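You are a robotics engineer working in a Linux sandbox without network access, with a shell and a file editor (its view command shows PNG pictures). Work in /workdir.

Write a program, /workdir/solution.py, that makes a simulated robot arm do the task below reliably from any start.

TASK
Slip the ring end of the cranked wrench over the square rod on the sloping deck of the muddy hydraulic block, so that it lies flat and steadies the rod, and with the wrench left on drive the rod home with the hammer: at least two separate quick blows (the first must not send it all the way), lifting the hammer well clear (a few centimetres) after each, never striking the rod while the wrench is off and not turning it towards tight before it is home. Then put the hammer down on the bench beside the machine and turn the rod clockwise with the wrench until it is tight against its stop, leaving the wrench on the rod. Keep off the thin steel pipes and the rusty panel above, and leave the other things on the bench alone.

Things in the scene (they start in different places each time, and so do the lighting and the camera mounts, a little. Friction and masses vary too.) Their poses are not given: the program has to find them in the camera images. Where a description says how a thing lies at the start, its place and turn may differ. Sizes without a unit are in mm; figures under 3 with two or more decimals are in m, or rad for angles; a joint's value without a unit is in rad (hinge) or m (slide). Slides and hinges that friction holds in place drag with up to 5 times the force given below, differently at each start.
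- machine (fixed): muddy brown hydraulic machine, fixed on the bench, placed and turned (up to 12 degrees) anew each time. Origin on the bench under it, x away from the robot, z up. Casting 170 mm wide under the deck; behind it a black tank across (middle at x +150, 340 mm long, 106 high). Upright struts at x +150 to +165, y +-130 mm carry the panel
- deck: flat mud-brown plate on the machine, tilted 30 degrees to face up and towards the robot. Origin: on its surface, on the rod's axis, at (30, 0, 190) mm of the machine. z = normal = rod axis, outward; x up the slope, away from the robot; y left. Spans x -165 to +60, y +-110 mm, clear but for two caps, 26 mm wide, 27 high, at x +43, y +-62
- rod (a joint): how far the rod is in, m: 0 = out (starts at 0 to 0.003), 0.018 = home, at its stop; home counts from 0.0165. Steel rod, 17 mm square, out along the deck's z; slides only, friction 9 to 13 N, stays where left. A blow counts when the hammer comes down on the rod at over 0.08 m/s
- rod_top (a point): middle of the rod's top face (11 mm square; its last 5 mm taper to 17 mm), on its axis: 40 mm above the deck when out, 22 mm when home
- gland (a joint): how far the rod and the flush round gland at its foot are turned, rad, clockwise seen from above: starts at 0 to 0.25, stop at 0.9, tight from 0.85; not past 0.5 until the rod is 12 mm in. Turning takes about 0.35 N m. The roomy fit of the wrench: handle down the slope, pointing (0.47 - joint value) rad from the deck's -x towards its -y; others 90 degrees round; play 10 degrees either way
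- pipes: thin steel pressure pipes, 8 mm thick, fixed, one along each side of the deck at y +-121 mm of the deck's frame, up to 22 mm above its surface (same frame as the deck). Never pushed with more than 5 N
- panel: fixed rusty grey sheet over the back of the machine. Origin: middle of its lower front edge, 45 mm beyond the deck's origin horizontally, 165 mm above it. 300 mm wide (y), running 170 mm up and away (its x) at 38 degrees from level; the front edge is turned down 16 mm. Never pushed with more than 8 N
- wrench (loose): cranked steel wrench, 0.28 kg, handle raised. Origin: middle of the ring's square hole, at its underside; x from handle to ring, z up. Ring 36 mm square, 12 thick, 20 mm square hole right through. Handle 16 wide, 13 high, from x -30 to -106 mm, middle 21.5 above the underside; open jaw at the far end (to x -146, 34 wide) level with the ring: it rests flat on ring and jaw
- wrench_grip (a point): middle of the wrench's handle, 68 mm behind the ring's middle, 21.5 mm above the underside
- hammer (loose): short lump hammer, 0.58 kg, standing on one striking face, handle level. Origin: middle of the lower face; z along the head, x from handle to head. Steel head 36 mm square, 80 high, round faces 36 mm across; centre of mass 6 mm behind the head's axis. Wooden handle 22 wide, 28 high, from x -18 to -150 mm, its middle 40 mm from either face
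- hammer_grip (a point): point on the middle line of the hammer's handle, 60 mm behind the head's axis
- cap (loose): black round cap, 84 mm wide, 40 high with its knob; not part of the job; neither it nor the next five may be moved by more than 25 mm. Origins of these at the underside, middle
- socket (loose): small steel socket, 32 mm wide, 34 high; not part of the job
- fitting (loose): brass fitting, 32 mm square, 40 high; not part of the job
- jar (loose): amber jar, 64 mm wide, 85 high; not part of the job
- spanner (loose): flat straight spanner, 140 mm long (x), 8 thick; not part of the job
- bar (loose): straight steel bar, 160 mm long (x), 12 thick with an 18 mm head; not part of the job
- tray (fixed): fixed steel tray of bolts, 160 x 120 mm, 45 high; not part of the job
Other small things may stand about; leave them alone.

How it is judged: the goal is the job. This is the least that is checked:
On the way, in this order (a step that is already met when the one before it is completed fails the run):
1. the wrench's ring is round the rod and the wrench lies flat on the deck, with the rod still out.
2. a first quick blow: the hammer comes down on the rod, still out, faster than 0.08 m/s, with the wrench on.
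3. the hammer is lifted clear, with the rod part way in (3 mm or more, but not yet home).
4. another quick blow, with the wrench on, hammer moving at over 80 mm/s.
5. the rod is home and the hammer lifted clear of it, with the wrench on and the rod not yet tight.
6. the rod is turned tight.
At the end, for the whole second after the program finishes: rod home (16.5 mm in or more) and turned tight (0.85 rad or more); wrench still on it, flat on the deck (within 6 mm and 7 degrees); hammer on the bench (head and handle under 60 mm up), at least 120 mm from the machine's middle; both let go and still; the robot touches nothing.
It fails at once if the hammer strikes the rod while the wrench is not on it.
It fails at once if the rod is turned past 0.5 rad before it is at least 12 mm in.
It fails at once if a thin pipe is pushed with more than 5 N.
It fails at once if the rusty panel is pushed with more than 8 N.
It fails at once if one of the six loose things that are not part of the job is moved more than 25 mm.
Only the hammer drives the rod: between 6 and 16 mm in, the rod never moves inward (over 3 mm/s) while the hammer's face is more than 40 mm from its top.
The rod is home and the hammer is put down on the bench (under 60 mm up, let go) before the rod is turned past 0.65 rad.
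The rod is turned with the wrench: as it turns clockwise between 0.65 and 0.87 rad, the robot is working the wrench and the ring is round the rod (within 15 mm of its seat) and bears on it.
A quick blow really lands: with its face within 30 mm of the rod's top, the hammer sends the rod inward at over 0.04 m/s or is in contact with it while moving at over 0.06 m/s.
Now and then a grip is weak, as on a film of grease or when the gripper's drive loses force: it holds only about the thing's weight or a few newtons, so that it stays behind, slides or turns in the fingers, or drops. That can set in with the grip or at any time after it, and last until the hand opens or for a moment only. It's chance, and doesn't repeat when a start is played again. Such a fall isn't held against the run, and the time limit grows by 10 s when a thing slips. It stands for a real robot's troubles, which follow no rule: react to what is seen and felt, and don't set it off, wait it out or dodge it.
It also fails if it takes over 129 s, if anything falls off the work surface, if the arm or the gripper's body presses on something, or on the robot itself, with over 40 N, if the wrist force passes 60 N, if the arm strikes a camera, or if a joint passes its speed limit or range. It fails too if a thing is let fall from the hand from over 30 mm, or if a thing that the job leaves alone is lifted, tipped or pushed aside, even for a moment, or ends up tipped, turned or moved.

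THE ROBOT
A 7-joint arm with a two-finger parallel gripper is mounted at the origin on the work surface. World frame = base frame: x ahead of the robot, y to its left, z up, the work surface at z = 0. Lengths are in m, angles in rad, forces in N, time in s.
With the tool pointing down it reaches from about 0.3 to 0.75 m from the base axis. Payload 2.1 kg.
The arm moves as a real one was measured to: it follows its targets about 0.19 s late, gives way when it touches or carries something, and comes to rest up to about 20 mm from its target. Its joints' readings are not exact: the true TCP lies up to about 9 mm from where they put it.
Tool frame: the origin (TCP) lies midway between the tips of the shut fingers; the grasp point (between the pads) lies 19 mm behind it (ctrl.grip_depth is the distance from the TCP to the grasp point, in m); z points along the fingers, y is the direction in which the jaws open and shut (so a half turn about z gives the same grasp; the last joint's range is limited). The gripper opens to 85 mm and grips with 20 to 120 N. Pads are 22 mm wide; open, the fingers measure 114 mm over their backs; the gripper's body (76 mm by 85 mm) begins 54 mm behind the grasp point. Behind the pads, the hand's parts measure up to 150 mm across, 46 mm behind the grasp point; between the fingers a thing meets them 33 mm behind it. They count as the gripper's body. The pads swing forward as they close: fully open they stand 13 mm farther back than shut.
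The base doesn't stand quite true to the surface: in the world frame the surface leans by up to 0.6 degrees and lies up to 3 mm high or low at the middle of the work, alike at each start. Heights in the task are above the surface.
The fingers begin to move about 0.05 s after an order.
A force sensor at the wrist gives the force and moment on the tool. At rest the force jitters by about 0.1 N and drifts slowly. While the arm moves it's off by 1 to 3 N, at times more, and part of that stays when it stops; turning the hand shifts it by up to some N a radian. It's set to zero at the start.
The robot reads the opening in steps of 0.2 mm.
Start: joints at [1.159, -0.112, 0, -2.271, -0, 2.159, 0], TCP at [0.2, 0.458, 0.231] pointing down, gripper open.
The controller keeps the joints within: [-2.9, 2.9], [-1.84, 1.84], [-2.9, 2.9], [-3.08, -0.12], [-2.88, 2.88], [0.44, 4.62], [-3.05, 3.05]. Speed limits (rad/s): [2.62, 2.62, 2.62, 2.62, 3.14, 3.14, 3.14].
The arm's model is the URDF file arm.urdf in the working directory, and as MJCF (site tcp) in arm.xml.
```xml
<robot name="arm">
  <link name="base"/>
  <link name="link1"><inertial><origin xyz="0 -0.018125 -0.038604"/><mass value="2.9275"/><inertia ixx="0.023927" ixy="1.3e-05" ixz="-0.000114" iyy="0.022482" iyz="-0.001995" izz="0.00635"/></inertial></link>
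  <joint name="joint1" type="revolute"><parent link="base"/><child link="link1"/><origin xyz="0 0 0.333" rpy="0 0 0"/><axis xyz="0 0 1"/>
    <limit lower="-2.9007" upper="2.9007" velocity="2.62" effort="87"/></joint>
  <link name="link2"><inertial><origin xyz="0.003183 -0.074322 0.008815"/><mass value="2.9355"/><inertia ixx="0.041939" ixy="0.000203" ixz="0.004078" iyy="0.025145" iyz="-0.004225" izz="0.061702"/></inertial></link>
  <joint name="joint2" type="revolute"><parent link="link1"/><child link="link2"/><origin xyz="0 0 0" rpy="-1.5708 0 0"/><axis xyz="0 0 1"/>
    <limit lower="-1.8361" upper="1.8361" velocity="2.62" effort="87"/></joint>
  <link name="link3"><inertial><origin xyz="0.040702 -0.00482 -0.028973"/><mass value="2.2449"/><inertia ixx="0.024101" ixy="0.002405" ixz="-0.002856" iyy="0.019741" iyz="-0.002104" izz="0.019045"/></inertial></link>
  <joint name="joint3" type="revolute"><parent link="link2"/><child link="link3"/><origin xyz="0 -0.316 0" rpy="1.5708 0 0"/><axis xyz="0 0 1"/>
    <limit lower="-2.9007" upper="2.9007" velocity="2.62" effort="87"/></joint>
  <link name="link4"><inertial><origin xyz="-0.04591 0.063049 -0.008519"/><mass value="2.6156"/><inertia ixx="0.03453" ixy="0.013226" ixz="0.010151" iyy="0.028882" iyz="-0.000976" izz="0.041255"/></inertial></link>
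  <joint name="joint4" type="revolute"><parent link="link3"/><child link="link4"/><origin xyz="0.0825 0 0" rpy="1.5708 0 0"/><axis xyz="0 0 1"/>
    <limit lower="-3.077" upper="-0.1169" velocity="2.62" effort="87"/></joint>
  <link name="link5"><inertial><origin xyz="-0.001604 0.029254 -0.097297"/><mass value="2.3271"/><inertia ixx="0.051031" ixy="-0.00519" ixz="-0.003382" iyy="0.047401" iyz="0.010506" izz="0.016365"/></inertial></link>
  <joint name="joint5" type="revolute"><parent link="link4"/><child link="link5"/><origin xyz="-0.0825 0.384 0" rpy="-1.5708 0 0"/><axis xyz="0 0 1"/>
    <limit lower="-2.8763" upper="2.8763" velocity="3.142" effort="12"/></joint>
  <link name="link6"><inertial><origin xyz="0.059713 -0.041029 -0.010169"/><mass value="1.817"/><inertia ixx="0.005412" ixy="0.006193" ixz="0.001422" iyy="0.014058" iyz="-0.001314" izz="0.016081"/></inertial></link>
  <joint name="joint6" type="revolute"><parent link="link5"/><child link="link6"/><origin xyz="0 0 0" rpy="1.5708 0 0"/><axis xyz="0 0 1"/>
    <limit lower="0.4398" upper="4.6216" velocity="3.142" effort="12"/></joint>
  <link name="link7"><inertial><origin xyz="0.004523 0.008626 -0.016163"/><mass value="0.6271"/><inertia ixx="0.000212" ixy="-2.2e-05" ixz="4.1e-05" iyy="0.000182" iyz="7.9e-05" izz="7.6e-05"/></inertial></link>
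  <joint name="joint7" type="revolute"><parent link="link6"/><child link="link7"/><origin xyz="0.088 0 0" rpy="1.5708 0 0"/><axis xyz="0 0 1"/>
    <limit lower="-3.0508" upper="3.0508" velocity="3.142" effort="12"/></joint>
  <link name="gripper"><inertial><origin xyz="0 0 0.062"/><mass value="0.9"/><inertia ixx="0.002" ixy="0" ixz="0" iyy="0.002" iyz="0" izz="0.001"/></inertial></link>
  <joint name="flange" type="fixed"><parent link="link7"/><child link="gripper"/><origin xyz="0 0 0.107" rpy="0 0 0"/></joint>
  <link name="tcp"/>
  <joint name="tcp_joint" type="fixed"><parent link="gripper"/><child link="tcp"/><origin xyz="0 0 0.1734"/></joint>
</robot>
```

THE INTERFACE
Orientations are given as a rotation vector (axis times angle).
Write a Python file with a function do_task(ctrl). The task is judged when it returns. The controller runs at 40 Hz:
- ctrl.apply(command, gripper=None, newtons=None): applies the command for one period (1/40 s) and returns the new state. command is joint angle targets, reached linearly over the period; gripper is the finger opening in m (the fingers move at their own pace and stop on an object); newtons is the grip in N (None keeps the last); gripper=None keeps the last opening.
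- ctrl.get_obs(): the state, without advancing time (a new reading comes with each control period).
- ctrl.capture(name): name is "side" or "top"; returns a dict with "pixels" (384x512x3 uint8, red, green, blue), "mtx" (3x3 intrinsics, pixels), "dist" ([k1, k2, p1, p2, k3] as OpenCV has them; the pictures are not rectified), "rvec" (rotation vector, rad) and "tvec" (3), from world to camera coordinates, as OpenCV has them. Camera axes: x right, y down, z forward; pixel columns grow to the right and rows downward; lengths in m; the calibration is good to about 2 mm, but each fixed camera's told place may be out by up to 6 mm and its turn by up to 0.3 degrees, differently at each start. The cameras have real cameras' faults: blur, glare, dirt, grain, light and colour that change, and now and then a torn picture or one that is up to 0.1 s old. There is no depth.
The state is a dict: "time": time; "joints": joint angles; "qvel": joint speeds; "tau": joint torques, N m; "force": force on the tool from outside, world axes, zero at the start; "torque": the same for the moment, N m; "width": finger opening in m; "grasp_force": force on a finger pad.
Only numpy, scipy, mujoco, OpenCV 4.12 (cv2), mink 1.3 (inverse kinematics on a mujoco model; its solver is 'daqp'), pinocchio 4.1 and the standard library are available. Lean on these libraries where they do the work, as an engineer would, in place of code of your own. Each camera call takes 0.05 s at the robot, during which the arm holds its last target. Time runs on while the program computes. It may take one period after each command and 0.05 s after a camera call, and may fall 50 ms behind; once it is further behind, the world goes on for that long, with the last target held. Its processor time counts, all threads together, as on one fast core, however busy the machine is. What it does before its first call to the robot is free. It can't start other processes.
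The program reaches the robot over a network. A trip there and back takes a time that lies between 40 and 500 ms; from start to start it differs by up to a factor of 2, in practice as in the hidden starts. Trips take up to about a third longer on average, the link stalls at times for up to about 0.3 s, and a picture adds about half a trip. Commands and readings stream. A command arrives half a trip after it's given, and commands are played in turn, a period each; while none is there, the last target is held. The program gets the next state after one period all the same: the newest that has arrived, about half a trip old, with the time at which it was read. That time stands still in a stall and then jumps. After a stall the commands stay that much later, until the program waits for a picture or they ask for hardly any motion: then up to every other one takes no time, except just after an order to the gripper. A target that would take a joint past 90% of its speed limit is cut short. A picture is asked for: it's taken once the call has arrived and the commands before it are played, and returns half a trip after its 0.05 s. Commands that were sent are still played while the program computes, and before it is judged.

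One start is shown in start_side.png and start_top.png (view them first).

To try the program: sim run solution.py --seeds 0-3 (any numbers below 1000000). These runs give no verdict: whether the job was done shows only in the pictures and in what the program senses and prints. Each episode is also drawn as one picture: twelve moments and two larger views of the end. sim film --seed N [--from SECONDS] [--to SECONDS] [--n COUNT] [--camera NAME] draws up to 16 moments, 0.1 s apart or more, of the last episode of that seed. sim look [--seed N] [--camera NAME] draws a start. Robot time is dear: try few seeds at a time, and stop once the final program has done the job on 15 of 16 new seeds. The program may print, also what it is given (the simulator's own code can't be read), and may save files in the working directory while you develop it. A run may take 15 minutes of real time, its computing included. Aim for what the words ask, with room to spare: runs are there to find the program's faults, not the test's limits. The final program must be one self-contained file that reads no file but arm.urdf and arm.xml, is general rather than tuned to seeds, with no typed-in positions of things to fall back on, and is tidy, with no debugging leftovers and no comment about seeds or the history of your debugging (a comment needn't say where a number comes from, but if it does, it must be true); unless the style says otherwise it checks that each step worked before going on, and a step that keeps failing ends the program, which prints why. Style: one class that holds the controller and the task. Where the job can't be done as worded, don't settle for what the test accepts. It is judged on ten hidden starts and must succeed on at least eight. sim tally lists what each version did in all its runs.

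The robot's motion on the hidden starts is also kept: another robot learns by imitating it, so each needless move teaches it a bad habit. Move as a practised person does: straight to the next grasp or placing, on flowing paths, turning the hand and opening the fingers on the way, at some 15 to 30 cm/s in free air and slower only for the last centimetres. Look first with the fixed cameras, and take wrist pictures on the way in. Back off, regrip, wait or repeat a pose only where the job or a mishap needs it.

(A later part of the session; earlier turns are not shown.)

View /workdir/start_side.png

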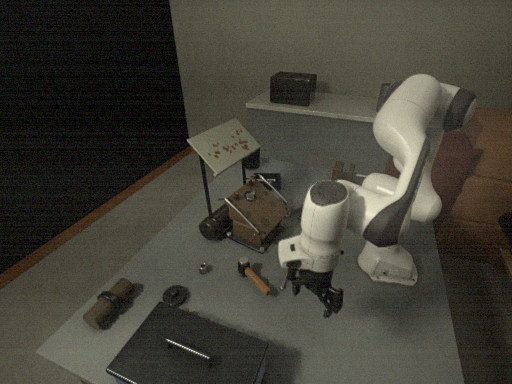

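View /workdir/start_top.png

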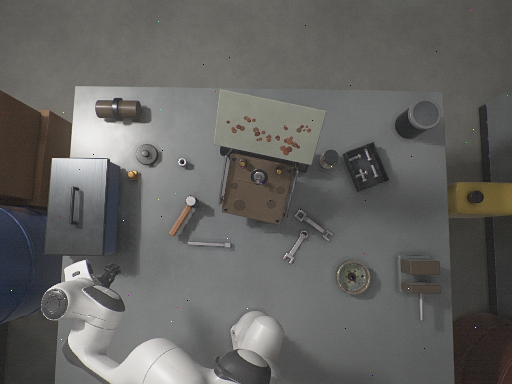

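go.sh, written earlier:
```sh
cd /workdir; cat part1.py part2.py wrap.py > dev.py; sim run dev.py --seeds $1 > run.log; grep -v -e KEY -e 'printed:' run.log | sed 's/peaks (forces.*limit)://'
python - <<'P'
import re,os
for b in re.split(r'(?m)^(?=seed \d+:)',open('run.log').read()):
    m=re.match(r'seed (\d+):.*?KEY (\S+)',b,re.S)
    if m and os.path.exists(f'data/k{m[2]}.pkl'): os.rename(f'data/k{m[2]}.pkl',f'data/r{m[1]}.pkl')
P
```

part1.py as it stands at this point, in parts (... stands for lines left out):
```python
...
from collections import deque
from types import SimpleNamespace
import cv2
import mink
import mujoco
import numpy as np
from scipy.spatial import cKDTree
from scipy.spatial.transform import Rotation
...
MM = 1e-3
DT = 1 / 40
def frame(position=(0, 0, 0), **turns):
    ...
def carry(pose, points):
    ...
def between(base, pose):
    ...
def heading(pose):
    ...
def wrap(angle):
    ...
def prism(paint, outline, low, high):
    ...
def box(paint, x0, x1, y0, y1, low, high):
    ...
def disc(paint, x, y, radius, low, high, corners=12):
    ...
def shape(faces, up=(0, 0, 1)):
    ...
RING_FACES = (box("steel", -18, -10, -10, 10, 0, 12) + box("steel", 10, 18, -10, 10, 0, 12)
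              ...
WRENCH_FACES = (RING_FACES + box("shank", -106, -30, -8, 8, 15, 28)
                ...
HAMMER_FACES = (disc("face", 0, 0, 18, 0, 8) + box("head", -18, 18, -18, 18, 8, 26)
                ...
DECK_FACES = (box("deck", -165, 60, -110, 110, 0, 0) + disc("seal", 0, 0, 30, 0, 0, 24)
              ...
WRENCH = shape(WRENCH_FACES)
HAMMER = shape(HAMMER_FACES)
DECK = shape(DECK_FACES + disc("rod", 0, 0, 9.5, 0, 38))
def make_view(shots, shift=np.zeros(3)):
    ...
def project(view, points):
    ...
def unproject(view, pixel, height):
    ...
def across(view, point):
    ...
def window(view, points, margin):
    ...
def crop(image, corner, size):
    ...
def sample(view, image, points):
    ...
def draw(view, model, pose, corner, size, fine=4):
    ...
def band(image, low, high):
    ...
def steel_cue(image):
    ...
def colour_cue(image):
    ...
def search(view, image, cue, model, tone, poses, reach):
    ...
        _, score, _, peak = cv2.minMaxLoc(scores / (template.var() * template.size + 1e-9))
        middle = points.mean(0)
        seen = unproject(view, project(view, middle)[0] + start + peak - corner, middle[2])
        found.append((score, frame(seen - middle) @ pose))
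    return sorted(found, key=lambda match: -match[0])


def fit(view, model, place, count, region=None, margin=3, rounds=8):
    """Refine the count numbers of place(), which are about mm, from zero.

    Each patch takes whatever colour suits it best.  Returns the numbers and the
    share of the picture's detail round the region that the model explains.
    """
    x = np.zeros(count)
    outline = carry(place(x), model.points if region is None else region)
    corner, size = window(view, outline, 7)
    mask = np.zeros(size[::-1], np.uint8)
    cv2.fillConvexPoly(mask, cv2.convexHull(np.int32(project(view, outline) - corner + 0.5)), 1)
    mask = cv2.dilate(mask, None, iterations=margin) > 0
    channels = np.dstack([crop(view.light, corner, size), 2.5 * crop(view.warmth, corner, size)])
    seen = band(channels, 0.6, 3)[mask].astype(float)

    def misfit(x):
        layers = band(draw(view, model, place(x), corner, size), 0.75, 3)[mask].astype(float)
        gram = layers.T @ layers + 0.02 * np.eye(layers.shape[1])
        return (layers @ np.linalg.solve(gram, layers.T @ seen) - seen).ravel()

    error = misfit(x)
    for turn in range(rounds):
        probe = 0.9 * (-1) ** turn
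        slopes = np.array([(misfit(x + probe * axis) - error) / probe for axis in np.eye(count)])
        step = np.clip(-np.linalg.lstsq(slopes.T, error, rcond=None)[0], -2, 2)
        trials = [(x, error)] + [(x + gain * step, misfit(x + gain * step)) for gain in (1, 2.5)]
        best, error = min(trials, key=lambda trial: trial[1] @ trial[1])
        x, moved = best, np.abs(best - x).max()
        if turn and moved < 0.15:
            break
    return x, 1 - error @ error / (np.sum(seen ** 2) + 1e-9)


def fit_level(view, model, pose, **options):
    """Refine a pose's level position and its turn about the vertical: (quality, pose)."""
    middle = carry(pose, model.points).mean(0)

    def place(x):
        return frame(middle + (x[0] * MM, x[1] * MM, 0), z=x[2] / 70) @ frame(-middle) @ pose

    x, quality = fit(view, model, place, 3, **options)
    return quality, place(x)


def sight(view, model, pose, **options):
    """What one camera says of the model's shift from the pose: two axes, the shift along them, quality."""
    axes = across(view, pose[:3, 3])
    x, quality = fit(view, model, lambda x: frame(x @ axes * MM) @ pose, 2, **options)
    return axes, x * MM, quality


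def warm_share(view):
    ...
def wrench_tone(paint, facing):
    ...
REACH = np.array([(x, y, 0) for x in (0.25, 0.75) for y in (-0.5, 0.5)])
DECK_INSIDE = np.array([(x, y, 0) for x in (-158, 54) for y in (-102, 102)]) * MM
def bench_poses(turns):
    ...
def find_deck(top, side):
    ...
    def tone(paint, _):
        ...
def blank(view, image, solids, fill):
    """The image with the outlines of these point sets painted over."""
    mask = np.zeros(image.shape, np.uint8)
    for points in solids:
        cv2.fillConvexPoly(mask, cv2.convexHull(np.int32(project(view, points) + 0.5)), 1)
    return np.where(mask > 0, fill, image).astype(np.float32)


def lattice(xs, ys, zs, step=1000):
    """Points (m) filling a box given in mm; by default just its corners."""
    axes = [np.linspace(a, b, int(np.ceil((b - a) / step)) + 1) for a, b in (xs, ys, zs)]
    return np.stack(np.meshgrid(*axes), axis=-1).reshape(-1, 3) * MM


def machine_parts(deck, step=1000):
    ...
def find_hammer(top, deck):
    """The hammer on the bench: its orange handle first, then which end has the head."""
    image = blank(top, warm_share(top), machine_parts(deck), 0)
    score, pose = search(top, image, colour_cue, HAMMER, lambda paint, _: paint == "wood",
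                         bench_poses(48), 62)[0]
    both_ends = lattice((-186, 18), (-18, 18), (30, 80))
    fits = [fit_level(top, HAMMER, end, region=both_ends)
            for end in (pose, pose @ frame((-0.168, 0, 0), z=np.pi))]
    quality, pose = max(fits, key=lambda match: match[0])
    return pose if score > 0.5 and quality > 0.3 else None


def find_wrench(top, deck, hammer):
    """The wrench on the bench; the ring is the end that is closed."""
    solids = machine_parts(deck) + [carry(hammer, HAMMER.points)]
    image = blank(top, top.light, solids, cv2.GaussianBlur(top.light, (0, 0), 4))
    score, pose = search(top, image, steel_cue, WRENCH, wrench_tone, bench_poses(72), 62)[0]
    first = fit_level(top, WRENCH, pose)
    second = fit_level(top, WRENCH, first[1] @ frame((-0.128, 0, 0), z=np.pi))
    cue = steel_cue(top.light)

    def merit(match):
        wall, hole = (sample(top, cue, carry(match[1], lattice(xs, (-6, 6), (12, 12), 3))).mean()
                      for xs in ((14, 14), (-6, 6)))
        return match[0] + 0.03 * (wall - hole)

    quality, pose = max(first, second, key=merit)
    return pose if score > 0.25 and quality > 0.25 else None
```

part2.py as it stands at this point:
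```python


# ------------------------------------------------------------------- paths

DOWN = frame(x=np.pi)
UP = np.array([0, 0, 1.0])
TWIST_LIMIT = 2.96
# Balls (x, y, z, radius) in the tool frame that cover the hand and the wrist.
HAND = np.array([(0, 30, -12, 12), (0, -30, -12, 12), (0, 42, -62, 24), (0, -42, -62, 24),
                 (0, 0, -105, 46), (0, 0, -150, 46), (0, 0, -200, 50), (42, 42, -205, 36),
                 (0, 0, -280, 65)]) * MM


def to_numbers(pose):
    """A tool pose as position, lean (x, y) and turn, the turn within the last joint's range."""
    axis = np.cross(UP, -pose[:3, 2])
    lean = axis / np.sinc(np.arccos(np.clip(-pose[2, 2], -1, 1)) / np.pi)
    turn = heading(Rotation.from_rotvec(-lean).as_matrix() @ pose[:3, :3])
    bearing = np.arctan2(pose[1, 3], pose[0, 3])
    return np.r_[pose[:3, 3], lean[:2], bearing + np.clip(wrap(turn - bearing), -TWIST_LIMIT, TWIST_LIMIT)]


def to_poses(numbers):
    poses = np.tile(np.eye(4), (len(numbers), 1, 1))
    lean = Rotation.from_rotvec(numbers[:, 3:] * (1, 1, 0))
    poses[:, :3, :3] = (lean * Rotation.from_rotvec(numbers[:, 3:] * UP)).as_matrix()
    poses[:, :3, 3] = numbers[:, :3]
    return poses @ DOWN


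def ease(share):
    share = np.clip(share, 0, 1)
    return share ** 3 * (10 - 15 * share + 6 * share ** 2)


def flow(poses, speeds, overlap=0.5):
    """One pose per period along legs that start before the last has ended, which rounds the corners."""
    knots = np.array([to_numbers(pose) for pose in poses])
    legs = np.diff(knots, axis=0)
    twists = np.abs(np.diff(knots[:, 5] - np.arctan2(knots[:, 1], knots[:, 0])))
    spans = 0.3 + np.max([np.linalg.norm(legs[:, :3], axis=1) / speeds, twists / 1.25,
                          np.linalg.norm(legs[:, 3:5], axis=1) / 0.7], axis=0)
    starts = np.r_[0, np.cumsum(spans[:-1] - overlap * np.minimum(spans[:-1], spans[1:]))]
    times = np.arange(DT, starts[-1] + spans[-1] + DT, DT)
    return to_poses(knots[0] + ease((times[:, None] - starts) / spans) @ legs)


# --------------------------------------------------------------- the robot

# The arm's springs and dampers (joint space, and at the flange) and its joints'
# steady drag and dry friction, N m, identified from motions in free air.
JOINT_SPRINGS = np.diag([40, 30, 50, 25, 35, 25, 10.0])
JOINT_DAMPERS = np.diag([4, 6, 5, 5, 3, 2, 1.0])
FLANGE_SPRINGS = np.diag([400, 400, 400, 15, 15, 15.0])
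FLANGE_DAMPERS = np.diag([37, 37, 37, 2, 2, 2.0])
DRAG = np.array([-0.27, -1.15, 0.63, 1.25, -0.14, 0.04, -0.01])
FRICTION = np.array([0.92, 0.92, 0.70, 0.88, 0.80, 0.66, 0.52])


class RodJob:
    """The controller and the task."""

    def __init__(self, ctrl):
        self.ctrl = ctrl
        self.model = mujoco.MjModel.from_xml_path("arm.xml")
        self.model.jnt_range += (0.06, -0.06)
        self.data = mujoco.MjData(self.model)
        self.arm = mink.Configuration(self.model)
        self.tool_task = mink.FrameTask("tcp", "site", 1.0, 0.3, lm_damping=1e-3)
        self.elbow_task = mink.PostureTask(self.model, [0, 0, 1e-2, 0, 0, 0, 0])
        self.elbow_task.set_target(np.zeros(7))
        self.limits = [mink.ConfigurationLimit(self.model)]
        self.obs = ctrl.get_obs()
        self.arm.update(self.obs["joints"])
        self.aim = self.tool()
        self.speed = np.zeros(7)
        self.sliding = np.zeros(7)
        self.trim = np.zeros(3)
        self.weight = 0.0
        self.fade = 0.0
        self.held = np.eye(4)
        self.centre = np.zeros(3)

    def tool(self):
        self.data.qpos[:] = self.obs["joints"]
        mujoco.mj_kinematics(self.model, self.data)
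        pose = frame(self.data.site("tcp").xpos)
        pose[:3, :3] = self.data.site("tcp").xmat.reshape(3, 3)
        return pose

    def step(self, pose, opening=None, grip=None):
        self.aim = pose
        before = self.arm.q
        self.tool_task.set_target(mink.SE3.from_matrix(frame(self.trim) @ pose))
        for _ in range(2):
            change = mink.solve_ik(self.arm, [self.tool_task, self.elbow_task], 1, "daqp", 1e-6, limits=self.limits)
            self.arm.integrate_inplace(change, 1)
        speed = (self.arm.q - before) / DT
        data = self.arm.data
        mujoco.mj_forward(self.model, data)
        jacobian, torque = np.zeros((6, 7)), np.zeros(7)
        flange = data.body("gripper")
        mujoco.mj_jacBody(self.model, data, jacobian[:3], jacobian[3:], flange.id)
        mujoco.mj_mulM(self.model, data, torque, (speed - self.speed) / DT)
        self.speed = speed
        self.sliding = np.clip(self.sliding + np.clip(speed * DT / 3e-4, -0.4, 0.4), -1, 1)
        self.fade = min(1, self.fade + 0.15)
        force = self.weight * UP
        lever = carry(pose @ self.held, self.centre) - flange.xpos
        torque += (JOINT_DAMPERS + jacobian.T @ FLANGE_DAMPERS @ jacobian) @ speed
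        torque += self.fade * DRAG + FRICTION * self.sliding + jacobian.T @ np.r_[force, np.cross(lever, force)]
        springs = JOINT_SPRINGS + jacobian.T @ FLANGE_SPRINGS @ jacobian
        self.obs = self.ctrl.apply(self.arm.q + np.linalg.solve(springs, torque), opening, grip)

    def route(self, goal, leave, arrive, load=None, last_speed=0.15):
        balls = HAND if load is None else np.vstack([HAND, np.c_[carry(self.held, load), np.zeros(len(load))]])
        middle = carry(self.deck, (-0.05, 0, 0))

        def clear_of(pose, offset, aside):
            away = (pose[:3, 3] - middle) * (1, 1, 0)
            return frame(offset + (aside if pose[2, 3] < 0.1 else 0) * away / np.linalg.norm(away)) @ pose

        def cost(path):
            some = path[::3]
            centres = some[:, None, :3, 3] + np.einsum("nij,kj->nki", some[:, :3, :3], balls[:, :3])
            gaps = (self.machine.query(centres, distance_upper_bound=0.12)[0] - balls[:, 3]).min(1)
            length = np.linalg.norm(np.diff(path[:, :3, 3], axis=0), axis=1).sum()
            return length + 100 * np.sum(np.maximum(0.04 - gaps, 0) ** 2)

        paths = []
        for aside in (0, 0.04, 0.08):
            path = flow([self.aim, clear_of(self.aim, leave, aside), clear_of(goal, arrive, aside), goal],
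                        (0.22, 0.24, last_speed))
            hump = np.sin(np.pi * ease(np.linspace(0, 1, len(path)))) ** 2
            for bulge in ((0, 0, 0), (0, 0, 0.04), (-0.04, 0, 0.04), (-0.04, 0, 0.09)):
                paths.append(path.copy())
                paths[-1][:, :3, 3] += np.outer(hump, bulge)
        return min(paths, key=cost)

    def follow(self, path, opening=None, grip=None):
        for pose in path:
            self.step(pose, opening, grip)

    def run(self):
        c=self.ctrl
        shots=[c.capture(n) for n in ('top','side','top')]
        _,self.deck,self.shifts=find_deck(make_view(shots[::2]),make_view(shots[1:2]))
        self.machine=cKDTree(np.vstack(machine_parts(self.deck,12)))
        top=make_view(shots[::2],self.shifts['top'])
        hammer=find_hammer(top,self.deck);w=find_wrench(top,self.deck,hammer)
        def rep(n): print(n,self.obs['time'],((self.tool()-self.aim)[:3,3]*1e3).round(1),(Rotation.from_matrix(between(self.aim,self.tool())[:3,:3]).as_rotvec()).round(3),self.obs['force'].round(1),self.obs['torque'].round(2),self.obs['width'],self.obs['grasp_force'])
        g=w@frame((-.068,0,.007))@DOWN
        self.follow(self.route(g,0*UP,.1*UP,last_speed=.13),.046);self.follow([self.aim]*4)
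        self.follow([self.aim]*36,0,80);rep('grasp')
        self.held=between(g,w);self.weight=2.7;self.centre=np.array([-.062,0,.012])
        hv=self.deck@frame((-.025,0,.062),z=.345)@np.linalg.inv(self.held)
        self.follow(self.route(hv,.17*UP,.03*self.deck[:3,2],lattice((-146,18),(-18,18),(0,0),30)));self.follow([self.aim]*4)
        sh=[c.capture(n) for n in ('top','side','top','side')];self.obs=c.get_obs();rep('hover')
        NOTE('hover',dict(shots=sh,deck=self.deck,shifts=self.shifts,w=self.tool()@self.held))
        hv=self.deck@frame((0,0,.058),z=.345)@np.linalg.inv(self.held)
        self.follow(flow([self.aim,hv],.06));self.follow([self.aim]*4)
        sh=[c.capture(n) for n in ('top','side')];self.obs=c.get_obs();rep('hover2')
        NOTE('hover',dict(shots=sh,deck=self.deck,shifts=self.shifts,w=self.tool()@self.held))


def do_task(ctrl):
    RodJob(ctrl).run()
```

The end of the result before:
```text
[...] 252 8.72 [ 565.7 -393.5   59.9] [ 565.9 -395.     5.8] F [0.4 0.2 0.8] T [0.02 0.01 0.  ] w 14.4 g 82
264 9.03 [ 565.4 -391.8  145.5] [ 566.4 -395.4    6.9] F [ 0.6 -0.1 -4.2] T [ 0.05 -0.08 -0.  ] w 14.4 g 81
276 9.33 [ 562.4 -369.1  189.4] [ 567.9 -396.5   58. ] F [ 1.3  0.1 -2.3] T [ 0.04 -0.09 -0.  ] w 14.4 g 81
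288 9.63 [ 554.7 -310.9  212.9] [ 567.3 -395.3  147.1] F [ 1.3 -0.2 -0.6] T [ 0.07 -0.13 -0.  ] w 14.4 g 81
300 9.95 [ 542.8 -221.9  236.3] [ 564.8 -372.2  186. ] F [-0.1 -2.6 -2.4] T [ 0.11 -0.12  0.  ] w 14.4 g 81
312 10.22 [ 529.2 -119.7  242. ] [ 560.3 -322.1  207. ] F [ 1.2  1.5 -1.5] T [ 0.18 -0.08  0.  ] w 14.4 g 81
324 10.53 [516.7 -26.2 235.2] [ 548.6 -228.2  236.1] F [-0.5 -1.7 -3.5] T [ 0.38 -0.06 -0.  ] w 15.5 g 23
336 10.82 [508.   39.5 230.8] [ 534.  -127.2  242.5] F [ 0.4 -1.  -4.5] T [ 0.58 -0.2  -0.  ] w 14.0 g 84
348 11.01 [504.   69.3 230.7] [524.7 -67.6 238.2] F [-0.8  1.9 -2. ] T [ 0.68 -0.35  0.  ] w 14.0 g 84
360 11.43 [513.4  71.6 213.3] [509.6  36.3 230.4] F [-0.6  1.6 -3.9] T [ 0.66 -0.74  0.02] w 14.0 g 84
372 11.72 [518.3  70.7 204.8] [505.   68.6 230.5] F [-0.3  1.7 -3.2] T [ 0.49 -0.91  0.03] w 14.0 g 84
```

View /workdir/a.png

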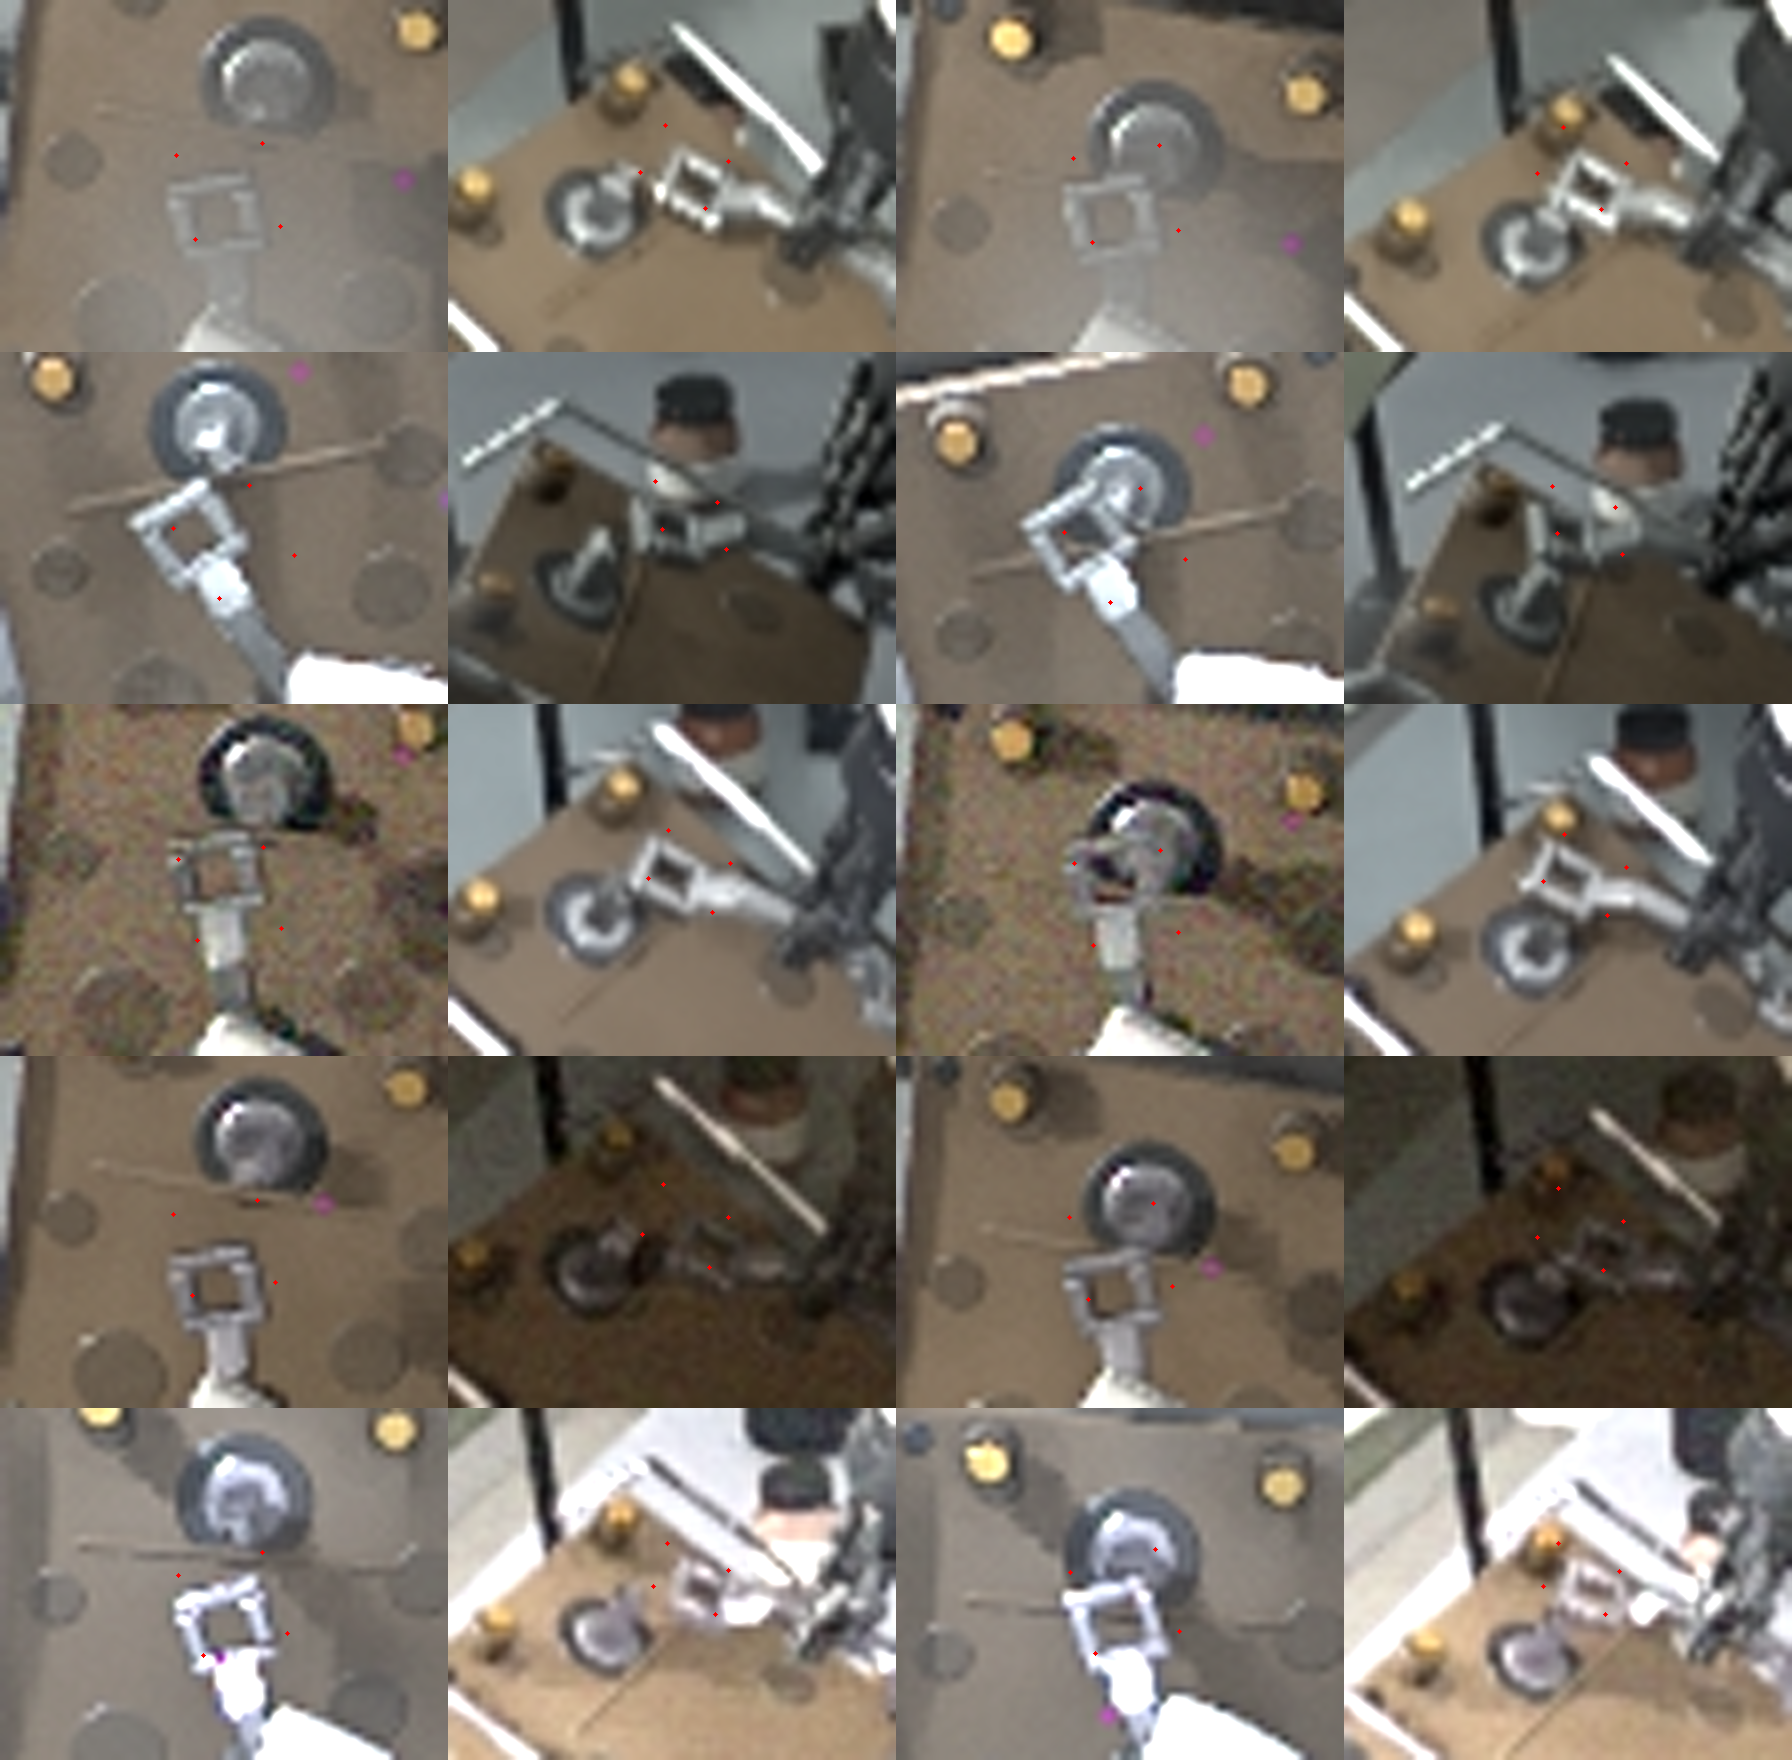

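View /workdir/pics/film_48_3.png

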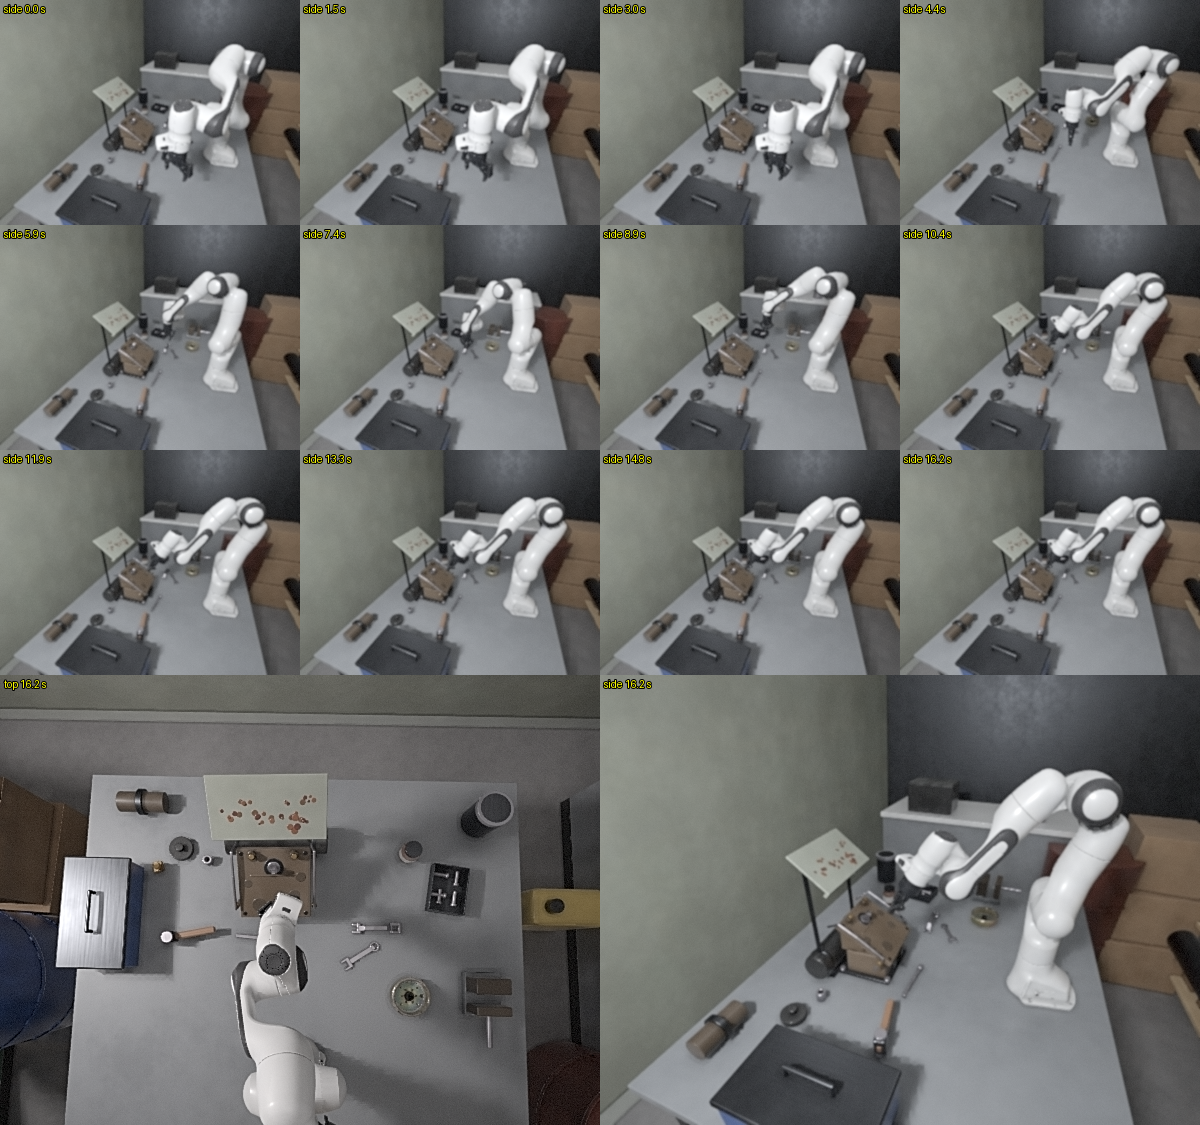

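```bash
cd /workdir; python - <<'E'
s=open('part1.py').read()
a=s.index('def fit(view');b=s.index('    error = misfit(x)')
s=s[:a]+'''def cover(view, solids, grow=0):
    """Mask of the pixels within the outlines of these point sets."""
    mask = np.zeros(view.light.shape, np.uint8)
    for points in solids:
        cv2.fillConvexPoly(mask, cv2.convexHull(np.int32(project(view, points) + 0.5)), 1)
    return cv2.dilate(mask, None, iterations=grow) > 0


def fit(views, model, place, count, region=None, margin=3, hidden=(), rounds=8):
    """Refine the count numbers of place(), which are about mm, from zero.

    Each patch takes whatever colour suits it best.  Returns the numbers and the
    share of the pictures' detail round the region that the model explains.
    """
    x = np.zeros(count)
    outline = carry(place(x), model.points if region is None else region)
    parts = []
    for view in views:
        area = window(view, outline, 7)
        mask = crop(cover(view, [outline], margin) & ~cover(view, hidden), *area)
        channels = np.dstack([crop(view.light, *area), 2.5 * crop(view.warmth, *area)])
        seen = band(channels, 0.6, 3)[mask].astype(float)
        parts.append((view, area, mask, seen / (np.linalg.norm(seen) + 1e-9)))

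    def misfit(x):
        errors = []
        for view, area, mask, seen in parts:
            layers = band(draw(view, model, place(x), *area), 0.75, 3)[mask].astype(float)
            gram = layers.T @ layers + 0.02 * np.eye(layers.shape[1])
            errors.append(layers @ np.linalg.solve(gram, layers.T @ seen) - seen)
        return np.vstack(errors).ravel()

'''+s[b:]
s=s.replace("return x, 1 - error @ error / (np.sum(seen ** 2) + 1e-9)","return x, (sum(np.sum(part[3] ** 2) for part in parts) - error @ error) / len(parts)")
s=s.replace("fit(view, model, place, 3","fit([view], model, place, 3").replace("fit(view, model, lambda","fit([view], model, lambda")
a=s.index('def blank');b=s.index('def lattice');s=s[:a]+s[b:]
s=s.replace("blank(top, warm_share(top), machine_parts(deck), 0)","warm_share(top) * ~cover(top, machine_parts(deck))")
s=s.replace("blank(top, top.light, solids, cv2.GaussianBlur(top.light, (0, 0), 4))","np.where(cover(top, solids), cv2.GaussianBlur(top.light, (0, 0), 4), top.light)")
s+='''

def hand_parts(tool):
    """Generous outlines of the fingers, the gripper's body and the wrist."""
    return [carry(tool, lattice((-22, 22), (-28, 28), (-45, 2))),
            carry(tool, lattice((-26, 26), (-62, 62), (-90, -45))),
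            carry(tool, lattice((-42, 42), (-45, 45), (-230, -80))),
            carry(tool @ frame(z=np.pi / 4), lattice((0, 92), (-34, 34), (-230, -180)))]


def find_held(views, empty, tool, held, thing, pitches):
    """A held thing's pose: (shift, pitch about the jaws' axis, pose, quality).

    empty holds the same cameras' views from before the thing was brought there.
    """
    def place(shift, pitch):
        return frame(shift) @ tool @ frame(thing.pivot, y=pitch) @ frame(-thing.pivot) @ held

    shifts = lattice((-26, 26), (-26, 26), (-22, 22), 2)
    tones = np.float32([1 if paint == "wood" else thing.tone for paint, _ in thing.model.patches])
    changes = [band(view.warmth - before.warmth, 0.8, 3) for view, before in zip(views, empty)]
    hands = [~cover(view, hand_parts(tool)) for view in views]
    moves = [project(view, tool[:3, 3] + shifts) - project(view, tool[:3, 3]) for view in views]
    found = []
    for pitch in pitches:
        pose, total = place((0, 0, 0), pitch), 0
        points = carry(pose, thing.model.points)
        for view, change, free, move in zip(views, changes, hands, moves):
            area, around = window(view, points, 5), window(view, points, 17)
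            template = band(draw(view, thing.model, pose, *area) @ tones, 0.8, 3) * crop(free, *area)
            scores = cv2.matchTemplate(crop(change, *around), template, cv2.TM_CCORR)
            scores /= np.linalg.norm(template) * np.linalg.norm(crop(change, *window(view, tool[:3, 3], 30))) + 1e-9
            total = total + cv2.remap(scores, np.float32([move + area[0] - around[0]]), None, cv2.INTER_LINEAR)[0]
        found.append((total.max(), shifts[total.argmax()], pitch))
    score, shift, pitch = max(found, key=lambda match: match[0])
    x, quality = fit(views, thing.model, lambda x: place(shift + x[:3] * MM, pitch + x[3] / 70), 4,
                     margin=2, hidden=hand_parts(frame(shift) @ tool))
    shift, pitch = shift + x[:3] * MM, pitch + x[3] / 70
    return SimpleNamespace(shift=shift, pitch=pitch, pose=place(shift, pitch), quality=quality, score=score, x=x)


def find_wrench_on_rod(view, empty, deck):
    """The turn of the wrench about the rod if it is seen lying there, else None."""
    change = band(view.warmth - empty.warmth, 0.8, 3)
    area = window(view, carry(deck, DECK_INSIDE), 4)
    turns = np.arange(-0.9, 0.91, 0.04)
    templates = [-band(draw(view, WRENCH, deck @ frame(z=turn), *area, fine=2).sum(2), 0.8, 3) for turn in turns]
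    scores = [np.corrcoef(t[abs(t) > 0.02], crop(change, *area)[abs(t) > 0.02])[0, 1] for t in templates]
    turn = turns[np.argmax(scores)]
    x, quality = fit([view], WRENCH, lambda x: deck @ frame((x[0] * MM, x[1] * MM, 0), z=turn + x[2] / 100), 3,
                     region=lattice((-146, -36), (-17, 17), (0, 28)))
    return max(scores), x, quality, turn + x[2] / 100


WRENCH_TOOL = SimpleNamespace(
    name="wrench", model=WRENCH, tone=-1, grip=frame((-0.068, 0, 0.007)) @ frame(x=np.pi), pivot=np.array([0, 0, -0.0145]),
    width=0.016, opening=0.048, weight=2.7, centre=np.array([-0.062, 0, 0.013]),
    bulk=lattice((-146, 18), (-18, 18), (0, 0), 25))
HAMMER_TOOL = SimpleNamespace(
    name="hammer", model=HAMMER, tone=-0.4, grip=frame((-0.056, 0, 0.022)) @ frame(x=np.pi), pivot=np.array([0, 0, -0.018]),
    width=0.022, opening=0.054, weight=5.7, centre=np.array([-0.006, 0, 0.04]),
    bulk=np.vstack([lattice((-18, 18), (-18, 18), (0, 80), 40), lattice((-150, -30), (-11, 11), (26, 54), 30)]))
'''
open('part1.py','w').write(s)
s=open('part2.py').read()
s=s[:s.index('    def run(self)')]+'''    def rest(self, seconds, opening=None, grip=None):
        self.follow([self.aim] * round(seconds / DT), opening, grip)

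    def look(self, *names):
        views = [make_view([self.ctrl.capture(name)], self.shifts[name]) for name in names]
        self.obs = self.ctrl.get_obs()
        return views

    def run(self):
        c=self.ctrl;np.set_printoptions(precision=2,suppress=True)
        shots=[c.capture(n) for n in ('top','side','top')]
        _,self.deck,self.shifts=find_deck(make_view(shots[::2]),make_view(shots[1:2]))
        self.machine=cKDTree(np.vstack(machine_parts(self.deck,12)))
        top=make_view(shots[::2],self.shifts['top']);empty=[top,make_view(shots[1:2],self.shifts['side'])]
        hammer=find_hammer(top,self.deck);w=find_wrench(top,self.deck,hammer);N=self.deck[:3,2]
        def rep(n): print(n,self.obs['time'],between(self.deck,self.tool()@self.held)[:3,3]*1e3,self.obs['force']@self.deck[:3,:3],self.obs['width'],round(self.obs['grasp_force']))
        def at(p,z): return self.deck@frame(np.array(p)*MM,z=z)@np.linalg.inv(self.held)
        def pick(T,pose,leave):
            g=pose@T.grip
            self.follow(self.route(g,leave,.12*UP,last_speed=.15),T.opening);self.rest(.05)
            self.rest(.9,0,120)
            if self.obs['grasp_force']<60: self.rest(.4,T.opening);self.rest(.9,0,120)
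            self.held=between(g,pose);self.weight=T.weight;self.centre=T.centre
        def hover(T,p,z):
            self.follow(self.route(at(p,z),.17*UP,.02*N,T.bulk));self.rest(.1)
            v=self.look('top','side');r=find_held(v,empty,self.tool(),self.held,T,np.arange(-.3,.31,.1))
            NOTE('hover',dict(name=T.name,tool=self.tool(),held=self.held))
            print(T.name,r.shift@self.deck[:3,:3]*1e3,'p %.3f q %.2f s %.2f'%(r.pitch,r.quality,r.score),r.x,(self.tool()-self.aim)[:3,3]*1e3)
            assert self.obs['grasp_force']>60
            self.held=between(self.tool(),r.pose)
            d=(self.aim-self.tool())[:3,3];self.trim=self.trim+d;self.aim=frame(-d)@self.aim
        pick(WRENCH_TOOL,w,0*UP);hover(WRENCH_TOOL,(-28,25,64),.345)
        self.follow(flow([self.aim,at((0,0,52),.345),at((0,0,30),.345)],(.07,.03),.3));self.rest(.5);rep('tip')
        assert between(self.deck,self.tool()@self.held)[2,3]<.034
        self.follow(flow([self.aim,at((0,0,-8),.345)],.04));self.rest(.5);rep('seat')
        self.weight=0;self.follow(flow([self.aim,self.tool()],.05));self.rest(.3,.048);wh=self.held
        pick(HAMMER_TOOL,hammer,.07*N)
        r=find_wrench_on_rod(self.look('top')[0],empty[0],self.deck);print(r)
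        hover(HAMMER_TOOL,(0,0,85),.15)
        for k in range(5):
            self.follow(flow([self.aim,at((2,0,80),.15)],.15))
            a,b=self.aim,at((2,0,31-5*k),.15);n=int((49+5*k)*MM*1.875/.26/DT);Z=[];F=[]
            for i in range(n+30):
                self.step(a+(b-a)*ease(i/n));Z.append(between(self.deck,self.tool()@self.held)[2,3]);F.append(self.obs['force']@N)
            print('blow',self.obs['time'],np.array([min(Z)*1e3,Z[-1]*1e3,max(F),F[-1]]))
        self.follow(flow([self.aim,at((2,0,80),.15)],.15));self.rest(.1)
        v=self.look('top','side');r=find_held(v,empty,self.tool(),self.held,HAMMER_TOOL,np.arange(-.3,.31,.1));print(r.shift@self.deck[:3,:3]*1e3,r.pitch)


def do_task(ctrl):
    RodJob(ctrl).run()
'''
open('part2.py','w').write(s)
E
time bash go.sh 0-7
```

```text
seed 0: ran (38.05 s, 1.3 s of it while the program computed)
   {'wrist_N': 24.38, 'joint_speed': 0.7}
    wrench [-12.15   4.17  -0.23] p -0.008 q 0.67 s 0.86 [ 2.61  0.13 -4.27 -0.55] [0.78 0.31 0.09]
    tip 14.5167 [-0.09 -0.18 30.24] [-0.44 -0.37 -2.01] 0.013542 118
    seat 16.275 [ 1.29  0.44 -1.2 ] [-1.99 -0.98  4.42] 0.013542 119
    (np.float64(0.327955238160441), array([ 0.28, -0.23, -1.89]), np.float64(0.596073547853742), np.float64(0.2811279108883213))
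    hammer [5.31 7.23 4.97] p 0.006 q 0.47 s 0.67 [-0.51 -1.33 -1.04  0.41] [-0.8  -0.71 -0.37]
    blow 26.8417 [34.3  34.3   2.58  0.12]
    blow 28.4167 [28.79 28.79  2.27  1.62]
    blow 30.4667 [24.5  26.16 29.6   1.66]
    blow 32.3583 [22.55 24.32 30.51  4.27]
    blow 34.325 [19.57 20.78 30.86  6.6 ]
    [-0.26 -0.82 -4.25] 0.09644603487417121
seed 1: ran (38.89 s, 1.46 s of it while the program computed)
   {'wrist_N': 57.07, 'joint_speed': 0.83}
    wrench [ 7.77 16.47  4.33] p -0.070 q 0.61 s 1.19 [-0.41 -0.99  5.63 -4.91] [-0.2   0.31  0.45]
    tip 13.6667 [ 1.29 -1.07 30.98] [-1.74 -0.55 -1.57] 0.01332 120
    seat 15.4583 [ 2.62 -2.09  8.74] [-4.36  0.82 13.78] 0.01332 122
    (np.float64(0.543869896472469), array([ 3.19, -3.46, -2.37]), np.float64(0.7735281651245813), np.float64(0.15631703817633028))
    hammer [ 0.61  2.27 20.16] p 0.289 q 0.22 s 0.55 [-5.8   2.55 -0.24 -0.75] [-1.94 -0.48 -3.06]
    blow 27.4917 [48.89 49.07 14.53 10.61]
    blow 29.3167 [41.9  42.59 26.37  8.19]
    blow 31.0583 [33.77 33.77 36.07 15.13]
    blow 33.075 [25.78 26.01 25.3   6.73]
    blow 35.0167 [ 22.84  25.06 152.72   6.9 ]
    [ 9.44 13.72 -6.59] 0.11470119342903094
seed 2: stopped at 21.80 s: the arm or the gripper's body pressed on something with over 40 N (gripper body on pipes_c5) (21.8 s, 0.9 s of it while the program computed)
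   {'wrist_N': 36.18, 'joint_speed': 0.56}
    wrench [ 4.78  8.11 -5.94] p 0.025 q 0.69 s 0.89 [ 2.32  0.86 -4.75  1.75] [0.03 0.32 0.19]
    tip 12.3167 [ 0.16  0.17 29.92] [-1.53 -0.28 -2.11] 0.013542 117
    seat 14.1083 [ 0.76  0.52 -3.39] [-4.29 -1.28  3.45] 0.013542 118
    (np.float64(0.5393644488251239), array([ 1.75, -0.66, -0.57]), np.float64(0.587059079654376), np.float64(0.21433248348500789))
seed 3: ran (37.63 s, 1.32 s of it while the program computed)
   {'wrist_N': 27.59, 'joint_speed': 0.47}
    wrench [-1.43  0.68 -6.17] p 0.038 q 0.74 s 1.04 [ 1.83  0.75 -6.06  2.69] [-0.56  0.54 -1.11]
    tip 13.6917 [-0.26  0.15 29.86] [-1.72 -0.24 -2.76] 0.01332 117
    seat 15.4417 [ 0.82  0.35 -4.74] [-4.97 -0.76  3.39] 0.01332 118
    (np.float64(0.7092417477635257), array([ 1.53, -0.7 , -0.92]), np.float64(0.7165276956101575), np.float64(0.25081930642181266))
    hammer [-0.97 -3.06  0.43] p 0.010 q 0.49 s 0.72 [1.05 0.91 1.88 0.69] [-0.07 -1.07  0.99]
    blow 26.2083 [33.88 33.88  0.48 -0.88]
    blow 27.85 [29.6  29.83  1.96 -2.31]
    blow 29.8333 [21.61 24.36 27.67 -5.65]
    blow 31.7167 [21.95 21.95 -0.18 -4.74]
    blow 33.7167 [16.78 18.48 33.92  5.96]
    [-0.68  1.37  0.85] 0.05960280341810613
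seed 4: ran (41.96 s, 1.32 s of it while the program computed)
   {'wrist_N': 17.21, 'joint_speed': 0.71}
    wrench [-20.65   1.17   4.66] p -0.016 q 0.59 s 0.81 [  2.26  -1.5  -10.29   5.88] [ 0.58  0.33 -0.03]
    tip 16.9333 [-0.35 -0.14 29.83] [-1.47  0.4  -2.44] 0.013542 117
    seat 18.6917 [-0.09 -0.17 -0.27] [-3.41 -0.13  4.24] 0.013542 118
    (np.float64(0.6979951150077245), array([ 3.22, -1.46, -1.01]), np.float64(0.6736795242850533), np.float64(0.12992402404454556))
    hammer [-9.45  0.25  2.98] p -0.100 q 0.39 s 0.65 [-1.5   1.85  5.86  0.02] [-0.57 -0.24  0.37]
    blow 30.3833 [26.02 31.28  3.38 -4.49]
    blow 32.1917 [26.24 26.58  0.98 -4.48]
    blow 33.8417 [22.22 22.8   2.45 -5.3 ]
    blow 35.9583 [17.57 17.96 -0.32 -2.05]
    blow 37.9333 [14.5  17.35 21.1  -4.62]
    [-0.55  0.18  0.53] 0.14336536230559854
seed 5: ran (33.52 s, 1.16 s of it while the program computed)
   {'wrist_N': 20.25, 'joint_speed': 0.63}
    wrench [-9.68  2.8  -5.68] p 0.101 q 0.64 s 0.89 [ 4.72 -0.73 -3.76  0.09] [ 0.62 -0.17  0.41]
    tip 11.5333 [ 1.98  0.46 30.76] [-0.31  0.11 -2.04] 0.013542 117
    seat 13.2667 [ 2.28  0.39 -1.31] [-5.   -0.56  7.14] 0.013542 119
    (np.float64(0.6100658177419903), array([ 1.18, -0.86, -1.95]), np.float64(0.7190103727219145), np.float64(0.16048700582391473))
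    hammer [-1.73  2.68 -0.56] p 0.007 q 0.50 s 0.70 [ 1.02 -1.23  0.65  0.48] [-1.4   0.24 -3.09]
    blow 22.4 [32.8  32.83  0.01 -2.13]
    blow 24.175 [28.1  28.28  0.05 -2.15]
    blow 26.1083 [21.92 22.09  0.84 -2.04]
    blow 28.0083 [19.08 21.13 27.68 -0.29]
    blow 29.9 [17.79 18.48 16.16  3.  ]
    [-1.82  1.96  1.8 ] 0.01908671893659371
seed 6: ran (27.47 s, 1.21 s of it while the program computed)
   {'wrist_N': 16.38, 'joint_speed': 0.87}
    Traceback (most recent call last):
      File "/workdir/dev.py", line 622, in do_task
        try: s.job.run()
             ~~~~~~~~~^^
      File "/workdir/dev.py", line 595, in run
        hover(HAMMER_TOOL,(0,0,85),.15)
        ~~~~~^^^^^^^^^^^^^^^^^^^^^^^^^^
      File "/workdir/dev.py", line 585, in hover
        assert self.obs['grasp_force']>60
               ^^^^^^^^^^^^^^^^^^^^^^^^^^
    AssertionError
    wrench [-10.97   0.7   -0.53] p 0.114 q 0.53 s 0.63 [ 0.8   1.12 10.06 -6.03] [-1.48  1.56 -1.35]
    tip 14.1333 [ 4.59  1.22 32.08] [ 0.02  0.87 -1.83] 0.013764 117
    seat 15.8333 [4.49 1.03 3.52] [-8.51  1.76 13.81] 0.013764 120
    (np.float64(0.4768123222596932), array([ 2.74,  0.17, -1.42]), np.float64(0.6458836639020091), np.float64(0.1658251945550886))
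    hammer [  9.51 -15.04  11.97] p 0.236 q 0.16 s 0.30 [ 9.56 -1.13 -6.87  2.52] [ 7.3  -2.02 16.08]
    Traceback (most recent call last):
      File "/workdir/dev.py", line 622, in do_task
        try: s.job.run()
             ~~~~~~~~~^^
      File "/workdir/dev.py", line 595, in run
        hover(HAMMER_TOOL,(0,0,85),.15)
        ~~~~~^^^^^^^^^^^^^^^^^^^^^^^^^^
      File "/workdir/dev.py", line 585, in hover
        assert self.obs['grasp_force']>60
               ^^^^^^^^^^^^^^^^^^^^^^^^^^
    AssertionError
    
seed 7: ran (39.03 s, 1.28 s of it while the program computed)
   {'wrist_N': 19.82, 'joint_speed': 0.71}
    wrench [-7.1   2.76  1.34] p -0.016 q 0.75 s 1.06 [ 3.52  1.47 -2.39 -1.13] [-0.33  0.46 -0.82]
    tip 15.7 [ 0.22 -0.15 29.98] [-1.73 -0.59 -2.59] 0.013542 117
    seat 17.3667 [ 1.12 -0.13 -0.26] [-3.39 -1.48  5.79] 0.013542 119
    (np.float64(0.7172877662300731), array([ 2.23, -1.96, -1.89]), np.float64(0.7795992363318395), np.float64(0.20107896485452814))
    hammer [-1.86 -8.   -5.1 ] p 0.095 q 0.42 s 0.78 [ 0.09 -0.05  0.65 -0.38] [-0.47 -0.81 -0.18]
    blow 27.5583 [31.16 31.16 -1.38 -5.31]
    blow 29.3 [26.9  27.26  0.77 -2.89]
    blow 31.15 [21.85 22.31  2.23 -3.17]
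    blow 33.075 [19.27 20.97 22.01  3.8 ]
    blow 35.0333 [17.14 18.08 27.25  6.76]
    [-0.46 13.72 12.58] -0.06299173965999198
seed 0 drawn, picture: /workdir/pics/film_56_0.png
seed 1 drawn, picture: /workdir/pics/film_56_1.png
seed 2 drawn, picture: /workdir/pics/film_56_2.png
seed 3 drawn, picture: /workdir/pics/film_56_3.png
seed 4 drawn, picture: /workdir/pics/film_56_4.png
seed 5 drawn, picture: /workdir/pics/film_56_5.png
seed 6 drawn, picture: /workdir/pics/film_56_6.png
seed 7 drawn, picture: /workdir/pics/film_56_7.png
8 run

real	1m20.635s
user	0m0.045s
sys	0m0.010s
```

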